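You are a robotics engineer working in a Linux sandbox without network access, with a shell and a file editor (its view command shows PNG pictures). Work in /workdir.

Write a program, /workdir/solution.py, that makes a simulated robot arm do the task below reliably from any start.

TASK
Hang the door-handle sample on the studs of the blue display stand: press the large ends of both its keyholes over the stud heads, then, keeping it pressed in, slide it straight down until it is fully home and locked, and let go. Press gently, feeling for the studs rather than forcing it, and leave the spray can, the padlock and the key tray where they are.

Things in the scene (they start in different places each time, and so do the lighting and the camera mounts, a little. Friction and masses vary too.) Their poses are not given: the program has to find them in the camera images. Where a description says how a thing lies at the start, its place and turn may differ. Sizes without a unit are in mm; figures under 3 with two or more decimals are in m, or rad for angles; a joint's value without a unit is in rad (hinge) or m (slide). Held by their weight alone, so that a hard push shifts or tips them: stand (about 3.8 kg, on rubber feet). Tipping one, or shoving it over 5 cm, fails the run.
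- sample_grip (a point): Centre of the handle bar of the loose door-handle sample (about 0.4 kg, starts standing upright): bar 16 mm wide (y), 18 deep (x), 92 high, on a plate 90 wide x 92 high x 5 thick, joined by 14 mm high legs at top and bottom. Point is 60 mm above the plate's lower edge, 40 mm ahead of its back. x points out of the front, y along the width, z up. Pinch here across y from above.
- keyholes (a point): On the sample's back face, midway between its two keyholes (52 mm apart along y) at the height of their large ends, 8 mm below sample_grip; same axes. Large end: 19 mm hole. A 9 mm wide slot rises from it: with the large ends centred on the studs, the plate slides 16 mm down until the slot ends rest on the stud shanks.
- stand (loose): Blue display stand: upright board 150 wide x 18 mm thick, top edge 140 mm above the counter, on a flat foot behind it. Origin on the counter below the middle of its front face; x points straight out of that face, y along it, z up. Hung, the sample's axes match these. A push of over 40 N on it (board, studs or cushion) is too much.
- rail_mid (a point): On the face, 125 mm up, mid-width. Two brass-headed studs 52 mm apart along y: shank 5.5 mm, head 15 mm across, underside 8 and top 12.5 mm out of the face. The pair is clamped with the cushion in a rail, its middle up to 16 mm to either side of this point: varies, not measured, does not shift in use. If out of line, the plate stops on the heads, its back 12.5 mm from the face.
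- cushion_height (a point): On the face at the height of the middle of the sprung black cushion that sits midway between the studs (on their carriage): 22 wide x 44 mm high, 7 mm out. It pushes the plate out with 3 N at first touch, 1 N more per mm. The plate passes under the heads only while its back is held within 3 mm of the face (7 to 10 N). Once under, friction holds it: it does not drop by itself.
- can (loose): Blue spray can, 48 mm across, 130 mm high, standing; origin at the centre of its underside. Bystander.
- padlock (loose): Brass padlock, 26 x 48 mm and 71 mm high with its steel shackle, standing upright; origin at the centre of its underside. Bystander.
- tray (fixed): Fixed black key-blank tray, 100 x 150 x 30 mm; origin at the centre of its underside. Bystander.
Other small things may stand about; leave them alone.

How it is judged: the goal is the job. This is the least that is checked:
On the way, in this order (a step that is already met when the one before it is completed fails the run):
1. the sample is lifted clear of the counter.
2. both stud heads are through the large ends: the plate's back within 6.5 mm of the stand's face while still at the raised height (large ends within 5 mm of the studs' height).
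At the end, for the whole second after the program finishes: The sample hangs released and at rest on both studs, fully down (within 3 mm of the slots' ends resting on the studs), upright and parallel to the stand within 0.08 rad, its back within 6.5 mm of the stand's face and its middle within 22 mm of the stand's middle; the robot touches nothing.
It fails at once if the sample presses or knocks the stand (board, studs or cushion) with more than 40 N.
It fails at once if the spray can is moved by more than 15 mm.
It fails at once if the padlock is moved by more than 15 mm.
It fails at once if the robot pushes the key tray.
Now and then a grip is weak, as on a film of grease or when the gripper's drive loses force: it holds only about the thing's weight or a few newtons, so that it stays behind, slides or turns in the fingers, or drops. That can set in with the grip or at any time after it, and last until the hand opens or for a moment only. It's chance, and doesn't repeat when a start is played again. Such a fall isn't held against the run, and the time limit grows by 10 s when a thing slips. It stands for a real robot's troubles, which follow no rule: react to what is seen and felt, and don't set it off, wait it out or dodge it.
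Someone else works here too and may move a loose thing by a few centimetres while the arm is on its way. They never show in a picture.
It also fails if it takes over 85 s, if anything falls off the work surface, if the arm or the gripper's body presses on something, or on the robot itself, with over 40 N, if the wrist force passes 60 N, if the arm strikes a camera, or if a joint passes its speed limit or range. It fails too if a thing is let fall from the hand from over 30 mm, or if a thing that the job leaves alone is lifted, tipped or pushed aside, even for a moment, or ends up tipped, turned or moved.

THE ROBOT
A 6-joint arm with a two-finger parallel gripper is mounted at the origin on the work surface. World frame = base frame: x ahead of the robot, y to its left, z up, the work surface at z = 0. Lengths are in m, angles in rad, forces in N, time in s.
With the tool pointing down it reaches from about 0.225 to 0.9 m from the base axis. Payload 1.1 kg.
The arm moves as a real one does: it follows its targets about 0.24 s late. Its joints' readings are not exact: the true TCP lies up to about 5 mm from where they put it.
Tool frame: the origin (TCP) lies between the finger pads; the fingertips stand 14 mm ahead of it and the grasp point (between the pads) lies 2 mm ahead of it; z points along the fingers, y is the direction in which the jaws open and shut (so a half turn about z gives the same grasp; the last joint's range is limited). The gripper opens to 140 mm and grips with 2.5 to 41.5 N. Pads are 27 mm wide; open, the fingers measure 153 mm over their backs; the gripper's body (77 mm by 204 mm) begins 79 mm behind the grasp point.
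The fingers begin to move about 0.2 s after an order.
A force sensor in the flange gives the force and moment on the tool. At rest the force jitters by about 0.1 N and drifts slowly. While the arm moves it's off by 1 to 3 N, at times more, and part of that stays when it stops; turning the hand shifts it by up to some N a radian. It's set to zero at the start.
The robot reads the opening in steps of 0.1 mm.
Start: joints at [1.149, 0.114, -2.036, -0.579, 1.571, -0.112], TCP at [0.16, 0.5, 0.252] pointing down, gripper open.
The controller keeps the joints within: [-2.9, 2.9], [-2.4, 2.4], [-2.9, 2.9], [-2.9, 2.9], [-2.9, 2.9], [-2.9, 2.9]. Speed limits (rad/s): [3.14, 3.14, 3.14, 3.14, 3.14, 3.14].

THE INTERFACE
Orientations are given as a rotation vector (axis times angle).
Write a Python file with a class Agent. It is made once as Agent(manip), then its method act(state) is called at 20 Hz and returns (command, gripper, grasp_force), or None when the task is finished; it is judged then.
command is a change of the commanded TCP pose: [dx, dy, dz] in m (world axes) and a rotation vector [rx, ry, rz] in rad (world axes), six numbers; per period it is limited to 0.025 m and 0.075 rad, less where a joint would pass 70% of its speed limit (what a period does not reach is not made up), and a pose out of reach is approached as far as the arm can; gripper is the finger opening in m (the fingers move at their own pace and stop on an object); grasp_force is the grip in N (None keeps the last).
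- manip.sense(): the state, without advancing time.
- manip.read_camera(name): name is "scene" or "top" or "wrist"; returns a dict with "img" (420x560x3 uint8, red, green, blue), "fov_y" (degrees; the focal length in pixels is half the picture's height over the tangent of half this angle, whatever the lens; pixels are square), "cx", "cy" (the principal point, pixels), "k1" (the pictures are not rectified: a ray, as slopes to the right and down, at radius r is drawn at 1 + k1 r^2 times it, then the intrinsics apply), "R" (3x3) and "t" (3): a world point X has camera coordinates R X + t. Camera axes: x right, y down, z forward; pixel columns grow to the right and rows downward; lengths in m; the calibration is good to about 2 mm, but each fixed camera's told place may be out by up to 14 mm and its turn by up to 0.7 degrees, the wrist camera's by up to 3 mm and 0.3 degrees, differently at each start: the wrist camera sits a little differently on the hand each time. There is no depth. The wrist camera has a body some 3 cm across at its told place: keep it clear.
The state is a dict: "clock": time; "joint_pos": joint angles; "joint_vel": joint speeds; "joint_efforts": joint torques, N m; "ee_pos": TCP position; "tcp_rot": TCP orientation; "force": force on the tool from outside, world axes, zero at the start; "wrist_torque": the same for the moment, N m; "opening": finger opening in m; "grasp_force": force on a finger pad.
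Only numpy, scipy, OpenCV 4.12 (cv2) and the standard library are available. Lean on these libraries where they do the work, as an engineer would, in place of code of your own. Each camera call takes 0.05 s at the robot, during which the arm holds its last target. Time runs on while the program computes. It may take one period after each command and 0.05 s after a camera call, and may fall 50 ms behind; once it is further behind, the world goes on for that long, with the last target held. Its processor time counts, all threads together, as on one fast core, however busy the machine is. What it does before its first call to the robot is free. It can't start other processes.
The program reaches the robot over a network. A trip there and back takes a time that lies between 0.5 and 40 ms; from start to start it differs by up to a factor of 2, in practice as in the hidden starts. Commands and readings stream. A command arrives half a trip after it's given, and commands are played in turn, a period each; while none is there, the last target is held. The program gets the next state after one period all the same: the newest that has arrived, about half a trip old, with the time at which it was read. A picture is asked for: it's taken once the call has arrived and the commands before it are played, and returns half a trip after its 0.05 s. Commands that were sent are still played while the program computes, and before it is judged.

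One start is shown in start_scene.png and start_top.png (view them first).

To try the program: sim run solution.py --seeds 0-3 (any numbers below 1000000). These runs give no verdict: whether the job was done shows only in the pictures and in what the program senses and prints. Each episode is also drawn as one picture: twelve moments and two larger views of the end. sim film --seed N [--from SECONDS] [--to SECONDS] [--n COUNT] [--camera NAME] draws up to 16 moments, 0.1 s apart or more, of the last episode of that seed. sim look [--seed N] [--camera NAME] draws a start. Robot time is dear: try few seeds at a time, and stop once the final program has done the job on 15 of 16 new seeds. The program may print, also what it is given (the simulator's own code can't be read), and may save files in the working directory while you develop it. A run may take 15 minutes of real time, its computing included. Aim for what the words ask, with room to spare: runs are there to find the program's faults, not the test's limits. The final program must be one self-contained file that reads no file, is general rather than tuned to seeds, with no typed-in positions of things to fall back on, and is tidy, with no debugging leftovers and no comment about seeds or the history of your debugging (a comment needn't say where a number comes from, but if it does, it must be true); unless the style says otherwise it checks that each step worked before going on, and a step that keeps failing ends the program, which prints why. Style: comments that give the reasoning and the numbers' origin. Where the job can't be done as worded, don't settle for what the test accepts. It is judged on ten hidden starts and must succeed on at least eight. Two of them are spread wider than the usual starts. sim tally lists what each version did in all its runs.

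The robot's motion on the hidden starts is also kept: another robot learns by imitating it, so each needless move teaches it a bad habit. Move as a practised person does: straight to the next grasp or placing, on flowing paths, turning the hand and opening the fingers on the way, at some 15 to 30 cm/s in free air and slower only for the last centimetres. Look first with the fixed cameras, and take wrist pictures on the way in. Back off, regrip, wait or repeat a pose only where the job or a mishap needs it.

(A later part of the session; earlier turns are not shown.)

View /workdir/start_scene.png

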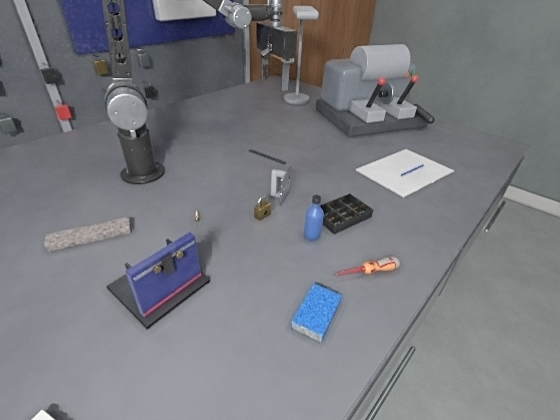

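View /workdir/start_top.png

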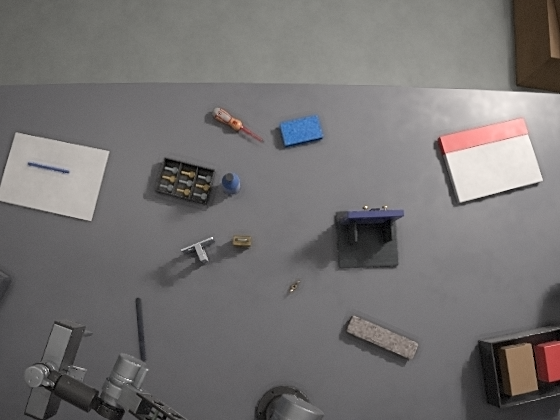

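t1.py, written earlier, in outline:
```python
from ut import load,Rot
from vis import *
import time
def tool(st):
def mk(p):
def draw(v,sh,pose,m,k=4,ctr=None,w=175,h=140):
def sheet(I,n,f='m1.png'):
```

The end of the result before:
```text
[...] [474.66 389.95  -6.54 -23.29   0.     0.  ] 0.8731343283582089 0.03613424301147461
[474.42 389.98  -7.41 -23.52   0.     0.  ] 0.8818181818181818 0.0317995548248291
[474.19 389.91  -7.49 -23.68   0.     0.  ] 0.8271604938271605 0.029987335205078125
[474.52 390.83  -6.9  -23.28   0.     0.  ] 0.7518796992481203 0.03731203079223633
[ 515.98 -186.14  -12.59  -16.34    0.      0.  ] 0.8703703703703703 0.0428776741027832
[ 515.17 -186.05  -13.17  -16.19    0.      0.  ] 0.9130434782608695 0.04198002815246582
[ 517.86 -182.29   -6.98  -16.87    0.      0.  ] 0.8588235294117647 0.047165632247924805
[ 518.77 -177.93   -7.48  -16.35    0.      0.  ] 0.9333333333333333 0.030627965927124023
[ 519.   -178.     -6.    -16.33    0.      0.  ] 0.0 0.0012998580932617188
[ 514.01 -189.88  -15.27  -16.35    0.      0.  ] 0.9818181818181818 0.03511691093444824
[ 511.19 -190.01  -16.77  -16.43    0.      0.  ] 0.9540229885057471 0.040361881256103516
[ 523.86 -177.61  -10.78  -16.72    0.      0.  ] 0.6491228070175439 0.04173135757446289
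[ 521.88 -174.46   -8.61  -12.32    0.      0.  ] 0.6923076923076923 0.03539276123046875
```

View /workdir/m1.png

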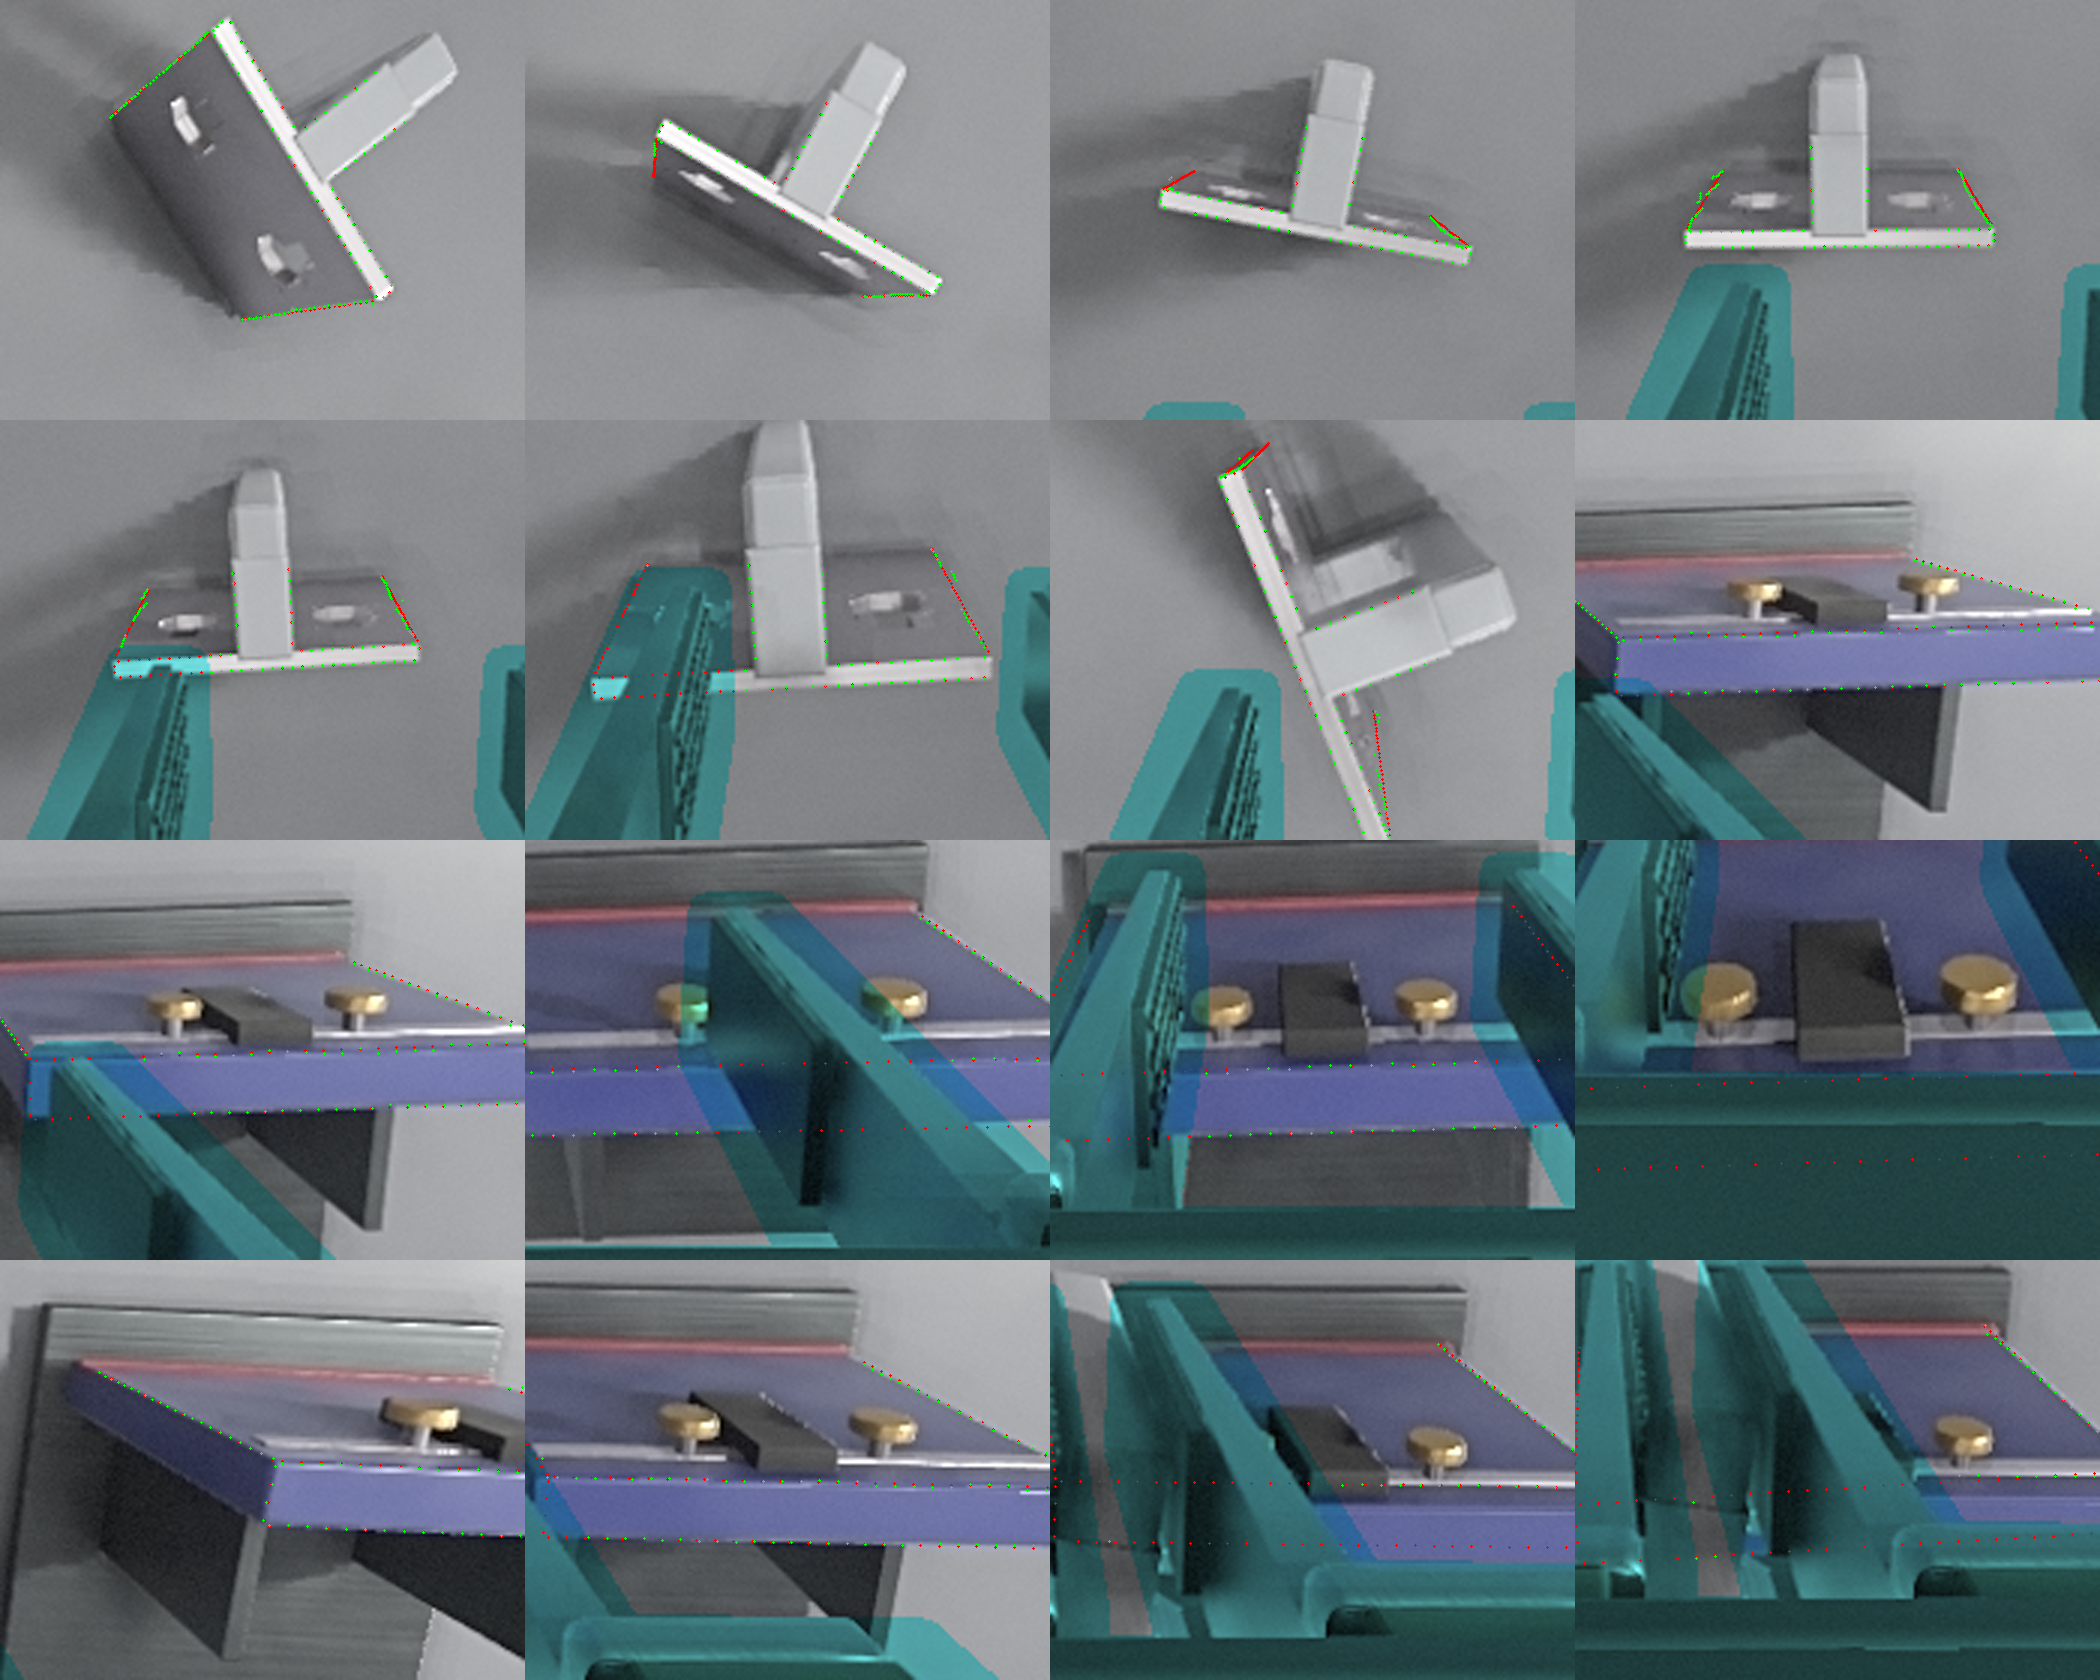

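```bash
cd /workdir; cat > t2.py <<'E'
from t1 import *
def heads(v):
    im=v.image.astype(np.float32); w=im[...,0]-im[...,2]; g=im[...,1]-im[...,2]
    mask=((w>15)&(g>8)).astype(np.uint8)
    n,lab,st,c=cv2.connectedComponentsWithStats(mask)
    return [(c[i],st[i,4]) for i in range(1,n) if st[i,4]>20]
T0=frame((.5184,-.1801,-.006),-.285)
V=[mk(p) for p in P1[8:]+P[4:9]]
obs=[]
for i,v in enumerate(V):
  for s in (1,-1):
    q=v.project(np.array([.01025,s*.026,.125]),T0)
    for c,a in heads(v):
      if np.linalg.norm(c-q)<8 and not(i==2 and s==1): obs.append((i,s,c,a))
def res(x):
    T=frame(x[:3],x[3]); return np.concatenate([V[i].project(np.array([.01025,s*x[4]/2,.125]),T)-c for i,s,c,a in obs])
r=least_squares(res,[.5184,-.18,-.006,-.285,.052],loss='soft_l1',f_scale=.3); print(r.x*1e3)
for o,e in zip(obs,r.fun.reshape(-1,2)): print(o,e)
T=frame(r.x[:3],r.x[3])
I=[]
for i in (0,2,3,5,6,7):
    v=V[i]; y,z=np.meshgrid(np.arange(-100,100,.25),np.arange(150,0,-.25))
    a=sample_at(v.image,v.project(np.stack([0*y,y,z],-1)*MM,T),cv2.INTER_CUBIC)[...,::-1].copy()
    y,x=np.meshgrid(np.arange(-100,100,.25),np.arange(10,-30,-.25))
    b=sample_at(v.image,v.project(np.stack([x,y,0*x+140],-1)*MM,T),cv2.INTER_CUBIC)[...,::-1].copy()
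    a[::40,::4]=255;a[::4,::40]=255;b[::40,::4]=255;b[::4,::40]=255
    I.append(np.vstack([b,a]))
sheet(I,2)
E
python3 t2.py
```

View /workdir/m1.png

```text
[ 519.32 -180.32   -3.17 -286.54   51.47]
(0, 1, array([418.83, 193.39]), np.int32(122)) [-0.4  -0.06]
(0, -1, array([476.86, 191.36]), np.int32(121)) [-0.32  0.09]
(1, 1, array([401.23, 211.47]), np.int32(135)) [-0.58 -0.14]
(1, -1, array([461.73, 209.62]), np.int32(131)) [-0.39 -0.22]
(2, -1, array([420.02, 258.7 ]), np.int32(200)) [ 0.14 -0.08]
(3, 1, array([265.49, 274.81]), np.int32(200)) [-0.23 -0.46]
(3, -1, array([333.36, 272.71]), np.int32(192)) [-0.19 -0.43]
(4, 1, array([260.94, 314.97]), np.int32(381)) [0.27 0.03]
(4, -1, array([347.54, 312.54]), np.int32(380)) [ 0.13 -0.12]
(5, 1, array([527.19, 213.67]), np.int32(193)) [0.23 0.24]
(6, 1, array([420.38, 251.9 ]), np.int32(182)) [0.22 0.37]
(6, -1, array([484.95, 253.21]), np.int32(167)) [0.24 0.4 ]
(7, -1, array([422.09, 278.4 ]), np.int32(169)) [0.03 0.24]
(8, -1, array([401.52, 287.88]), np.int32(178)) [-0.05  0.15]
(9, -1, array([392.89, 297.26]), np.int32(210)) [0.12 0.04]
```

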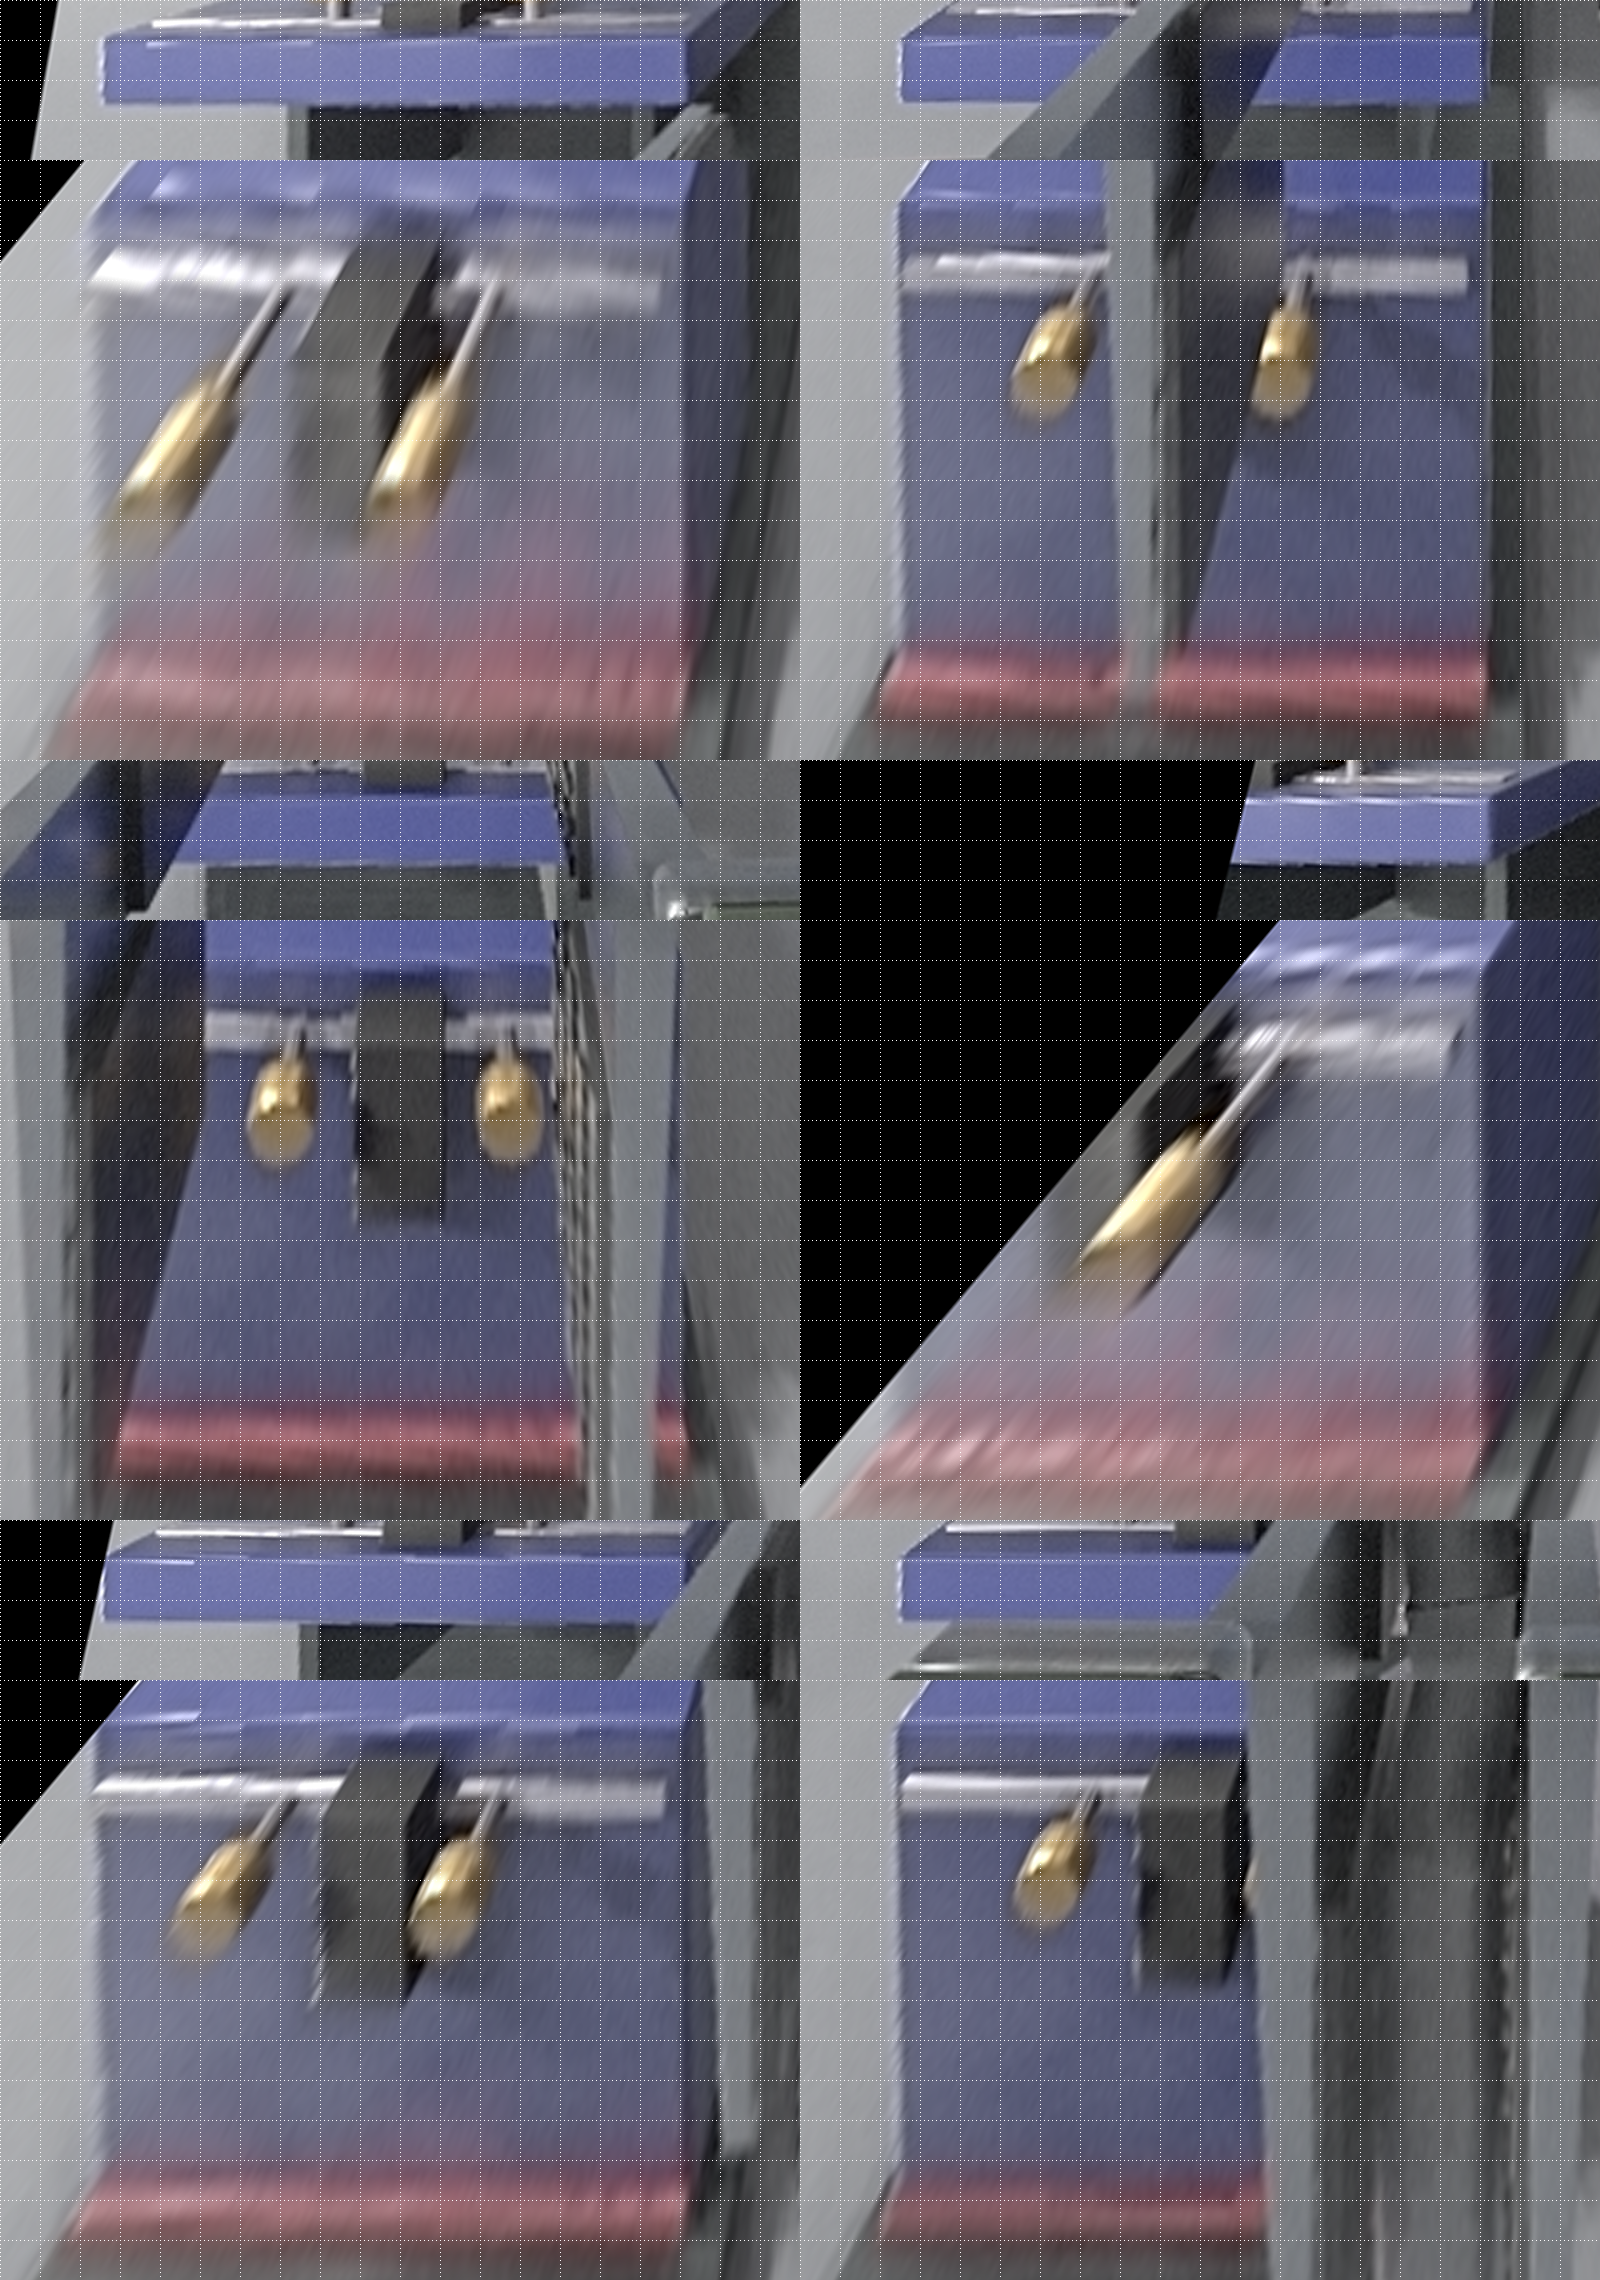

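```bash
cd /workdir; cat > t3.py <<'E'
from t1 import *
def pads(h):
    E=[]
    for s in (1,-1):
        E+=[((-13,s*h,14),(13,s*h,14),Z),((-13.5,s*h,-30),(-13.5,s*h,13),NX)]
    return Shape(E,spacing=1.5)
I=[]
for p in [P[0],P1[3],P1[4],P1[8],P1[10]]:
    v=mk(p); v.clear[:]=1; S=pads(p['st']['opening']*500)
    T,m=fit(v,S,v.tool,[.004]*3+[0]*3,(10,5,3,2)); print(pp(np.linalg.inv(v.tool)@T),agreement(m,T)); 
    for s in (1,-1):
        c=v.project(S.points[S.points[:,1]*s>0],T).mean(0); I.append(draw(v,S,T,m,5,c,100,110))
sheet(I,4)
E
python3 t3.py
cat > t4.py <<'E'
from t1 import *
def plan(view,centre,half,step,height):
    ticks=np.arange(-half,half,step); x,y=np.meshgrid(centre[0]+ticks,centre[1]+ticks,indexing='ij')
    pts=np.stack([x,y,np.full_like(x,height)],-1).astype(np.float32)
    return pts,view.project(pts)
def search_t(view,centre,half,step):
    pts,px=plan(view,centre,half+.07,step,.092)
    grey=sample_at(cv2.cvtColor(view.image,cv2.COLOR_RGB2GRAY),px).astype(np.float32)
    grey=cv2.GaussianBlur(grey,(0,0),.6)
    k=int(.05/step)|1
    hat=cv2.morphologyEx(grey,cv2.MORPH_TOPHAT,np.ones((k,k),np.uint8))
    b=int(.07/step); ok=np.zeros(grey.shape,bool); ok[b:-b,b:-b]=True
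    ok&=(hat>12)&(sample_at(view.clear,px,cv2.INTER_NEAREST)>0)
    idx=np.flatnonzero(ok)
    yaws=np.arange(72)*np.pi/36
    def at(x,y,idx,yaws):
        x,y=np.broadcast_arrays(np.array(x)*MM/step,np.array(y)*MM/step)
        c,s=np.cos(yaws)[:,None],np.sin(yaws)[:,None]
        off=(np.rint(c*x-s*y)*grey.shape[1]+np.rint(s*x+c*y)).astype(int)
        return grey.ravel()[idx[:,None,None]+off].mean(2)
    # prefilter
    keep=np.minimum(at(0,[20,36],idx,yaws[:36])-at([8,-8],28,idx,yaws[:36]),at(0,[-20,-36],idx,yaws[:36])-at([8,-8],-28,idx,yaws[:36])).max(1)
    n0=len(idx); idx=idx[np.argsort(-keep)[:300]]
    parts=[]
    for s in (1,-1):
        y=s*np.array([20,27,34,40]); mid=at(0,y,idx,yaws)
        parts+=[mid-at(8,y,idx,yaws),mid-at(-8,y,idx,yaws),mid-at(0,[s*52,s*56],idx,yaws)]
    x=np.array([10,18,26,34,41]); mid=at(x,0,idx,yaws)
    parts+=[mid-np.minimum(at(x,15,idx,yaws),at(x,-15,idx,yaws)),mid-at(-x,0,idx,yaws),mid-at([60,64],0,idx,yaws)]
    parts=np.array(parts); score=np.sort(parts,0)[:4].mean(0)
    i,j=np.unravel_index(score.argmax(),score.shape); p=pts.reshape(-1,3)[idx]
    far=np.linalg.norm(p-p[i],axis=1)>.04; flip=abs(wrap(yaws-yaws[j]))>.6
    return frame((*(p[i,:2]-.0025*np.array([np.cos(yaws[j]),np.sin(yaws[j])])),0),yaws[j]),score[i,j],score[far].max() if far.any() else 0,score[~far][:,flip].max(),n0
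def stand(view):
    hsv=cv2.cvtColor(view.image,cv2.COLOR_RGB2HSV)
    m=cv2.inRange(hsv,(113,55,30),(132,255,255))
    n,lab,st,c=cv2.connectedComponentsWithStats(cv2.morphologyEx(m,cv2.MORPH_OPEN,np.ones((3,3),np.uint8)))
    o=np.argsort(-st[1:,4])+1
    px=np.argwhere(lab==o[0])[:,::-1]; p=view.on_level(px,.13)[:,:2]
    c,size,a=cv2.minAreaRect(p.astype(np.float32)*1000)
    yaw=np.radians(a)+(np.pi/2 if size[0]>size[1] else 0)
    yaw=wrap(2*yaw)/2
    T=frame((c[0]/1e3,c[1]/1e3,0),yaw)
    g=np.array([(x,y,10) for x in range(50,100,5) for y in range(-50,51,10)])*MM
    d=[sample_at(view.smooth,view.project(g*[s,1,1],T)[None]).mean() for s in(1,-1)]
    return T,np.round(size),st[o[:3],4],np.round(d)
if __name__=='__main__':
  I=[]
  for s in range(24):
    v=View(load(f'start{s}')['top']); t=time.time(); T,*r=search_t(v,(.5,.12),.45,.002); t=time.time()-t
    B,*q=stand(v); print(s,pp(T)[[0,1,3]],np.round(r),round(t,2),pp(B)[[0,1,3]],q)
    im=cv2.resize(v.image[110:330,90:450,::-1],None,fx=1.5,fy=1.5)
    for F,z in((T,.092),(B,.14)):
      a=((v.project(np.array([[0,-.045,z],[0,.045,z],[0,0,z],[.05,0,z]]),F)-[90,110]+.5)*1.5).astype(int)
      cv2.line(im,a[0],a[1],(0,0,255));cv2.line(im,a[2],a[3],(0,255,0))
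    I.append(im)
  sheet(I,4,'m2.png')
  for p in P1[:7]:
    v=mk(p); t=time.time(); T,*r=search_t(v,(.48,.37),.08,.0015); print(pp(T),r,time.time()-t)
E
python3 t4.py
```

View /workdir/m1.png

View /workdir/m2.png

```text
[ 3.4  -0.29  0.61  0.    0.    0.  ] 0.9130434782608695
[ 2.98  0.11  0.94  0.    0.   -0.  ] 0.9565217391304348
[ 3.    0.11  0.96  0.    0.   -0.  ] 0.9782608695652174
[ 2.92  0.16  0.86 -0.    0.    0.  ] 0.8913043478260869
[ 3.06  0.07  0.8  -0.    0.    0.  ] 0.8260869565217391
0 [621.35 185.59  75.  ] [   77.    36.    25. 12005.] 0.24 [ 499.2  -212.57  -19.38] [array([151.,  40.]), array([685], dtype=int32), array([132.,  56.], dtype=float32)]
1 [ 491.43   88.05 -125.  ] [  54.   44.   10. 9575.] 0.2 [602.6 -94.6  14.5] [array([ 33., 144.]), array([497], dtype=int32), array([123.,  82.], dtype=float32)]
2 [ 642.17  221.25 -150.  ] [   45.    27.    12. 10188.] 0.17 [ 423.47 -276.83  -15.37] [array([153.,  36.]), array([573], dtype=int32), array([132.,  60.], dtype=float32)]
3 [473.73 199.06 -25.  ] [  58.   21.    5. 8818.] 0.15 [ 390.97 -194.42    1.01] [array([ 24., 147.]), array([450], dtype=int32), array([124.,  57.], dtype=float32)]
4 [467.73 389.06 -25.  ] [   54.    22.     0. 10612.] 0.16 [ 490.97 -172.89  -16.63] [array([148.,  39.]), array([647], dtype=int32), array([126.,  60.], dtype=float32)]
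5 [102.94 373.73  65.  ] [   47.    40.    38. 11994.] 0.19 [ 534.83 -217.56   -7.43] [array([156.,  42.]), array([606], dtype=int32), array([101.,  63.], dtype=float32)]
6 [470.39 293.92 -50.  ] [   65.    27.     7. 10428.] 0.15 [ 511.81 -121.93   -4.56] [array([142.,  21.]), array([400], dtype=int32), array([120.,  50.], dtype=float32)]
7 [627.59 147.35  15.  ] [   49.    33.     3. 11499.] 0.17 [486.41 -49.92  -9.63] [array([148.,  35.]), array([625,   9], dtype=int32), array([118.,  48.], dtype=float32)]
8 [423.95 287.43 -35.  ] [   62.    29.     0. 10978.] 0.17 [ 538.32 -206.97   10.33] [array([ 27., 148.]), array([474], dtype=int32), array([125.,  55.], dtype=float32)]
9 [565.43 109.95 125.  ] [   40.    27.     9. 13023.] 0.18 [ 578.26 -140.46   10.1 ] [array([ 22., 150.]), array([384], dtype=int32), array([105.,  60.], dtype=float32)]
10 [562.75 210.17 -60.  ] [   53.    24.     4. 11495.] 0.18 [ 629.39 -251.62  -13.91] [array([150.,  48.]), array([727], dtype=int32), array([122.,  75.], dtype=float32)]
11 [422.46 139.57 170.  ] [  38.   29.    7. 9332.] 0.16 [ 393.24 -144.88  -18.98] [array([146.,  27.]), array([480], dtype=int32), array([129.,  64.], dtype=float32)]
12 [695.43 171.95 125.  ] [  62.   39.   12. 9310.] 0.19 [ 435.74 -209.44  -12.23] [array([150.,  24.]), array([415], dtype=int32), array([109.,  72.], dtype=float32)]
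13 [ 540.65  228.41 -105.  ] [   63.    31.     6. 11745.] 0.24 [ 516.64 -124.48  -10.3 ] [array([152.,  25.]), array([461], dtype=int32), array([118.,  82.], dtype=float32)]
14 [684.65  71.59 105.  ] [   37.    26.    12. 10028.] 0.18 [ 619.07 -257.26   20.59] [array([ 31., 177.]), array([453], dtype=int32), array([85., 73.], dtype=float32)]
15 [658.43  87.54 100.  ] [  55.   30.   10. 9948.] 0.18 [ 492.48 -100.65  -19.04] [array([145.,  20.]), array([356], dtype=int32), array([122.,  83.], dtype=float32)]
16 [527.95 224.57  35.  ] [   59.    38.    13. 12273.] 0.18 [ 567.18 -137.59   -1.37] [array([150.,  38.]), array([488,   9,   9], dtype=int32), array([102.,  67.], dtype=float32)]
17 [548.23 103.77 -45.  ] [   46.    35.     4. 10129.] 0.17 [ 633.53 -251.08   -6.63] [array([141.,  29.]), array([443], dtype=int32), array([132.,  72.], dtype=float32)]
18 [458.08 268.39  40.  ] [   56.    28.    10. 12847.] 0.19 [495.91 -59.31 -18.08] [array([150.,  35.]), array([598], dtype=int32), array([122.,  75.], dtype=float32)]
19 [589.95 228.57  35.  ] [   51.    30.    10. 11478.] 0.17 [ 540.73 -208.74  -18.2 ] [array([148.,  40.]), array([643], dtype=int32), array([124.,  78.], dtype=float32)]
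20 [ 577.61  261.92 -130.  ] [  54.   32.   18. 9971.] 0.17 [ 420.58 -234.58   -0.18] [array([139.,  19.]), array([327], dtype=int32), array([124.,  75.], dtype=float32)]
21 [506.  276.5 -90. ] [   65.    28.    11. 11576.] 0.17 [ 632.45 -233.71  -15.23] [array([150.,  49.]), array([724], dtype=int32), array([120.,  91.], dtype=float32)]
22 [612.57 180.05 -55.  ] [   69.    39.     7. 11826.] 0.17 [ 560.14 -245.11    9.  ] [array([ 35., 162.]), array([602,  25,   9], dtype=int32), array([132.,  53.], dtype=float32)]
23 [538.05 118.57 145.  ] [   53.    29.    23. 11686.] 0.17 [ 541.32 -120.26  -12.86] [array([147.,  39.]), array([614], dtype=int32), array([119.,  64.], dtype=float32)]
[476.23 398.06   0.   -25.     0.     0.  ] [np.float32(67.7478), np.float32(9.680231), np.float32(26.773483), 1738] 0.07891440391540527
[474.73 390.56   0.   -25.     0.     0.  ] [np.float32(61.463257), np.float32(18.629099), np.float32(3.4048233), 2037] 0.06464958190917969
[477.73 393.56   0.   -25.     0.     0.  ] [np.float32(48.87682), np.float32(2.4839058), np.float32(14.836418), 1058] 0.05358743667602539
[477.73 390.56   0.   -25.     0.     0.  ] [np.float32(52.85612), np.float32(-1.0622005), np.float32(32.172035), 896] 0.04730343818664551
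[477.73 390.56   0.   -25.     0.     0.  ] [np.float32(58.152397), np.float32(4.3615627), np.float32(31.15338), 837] 0.038590431213378906
[477.73 392.06   0.   -25.     0.     0.  ] [np.float32(45.624203), np.float32(22.582188), np.float32(24.594574), 1187] 0.03994178771972656
[476.23 390.56   0.   -25.     0.     0.  ] [np.float32(38.873955), np.float32(28.200241), np.float32(17.288776), 2175] 0.05854988098144531
```

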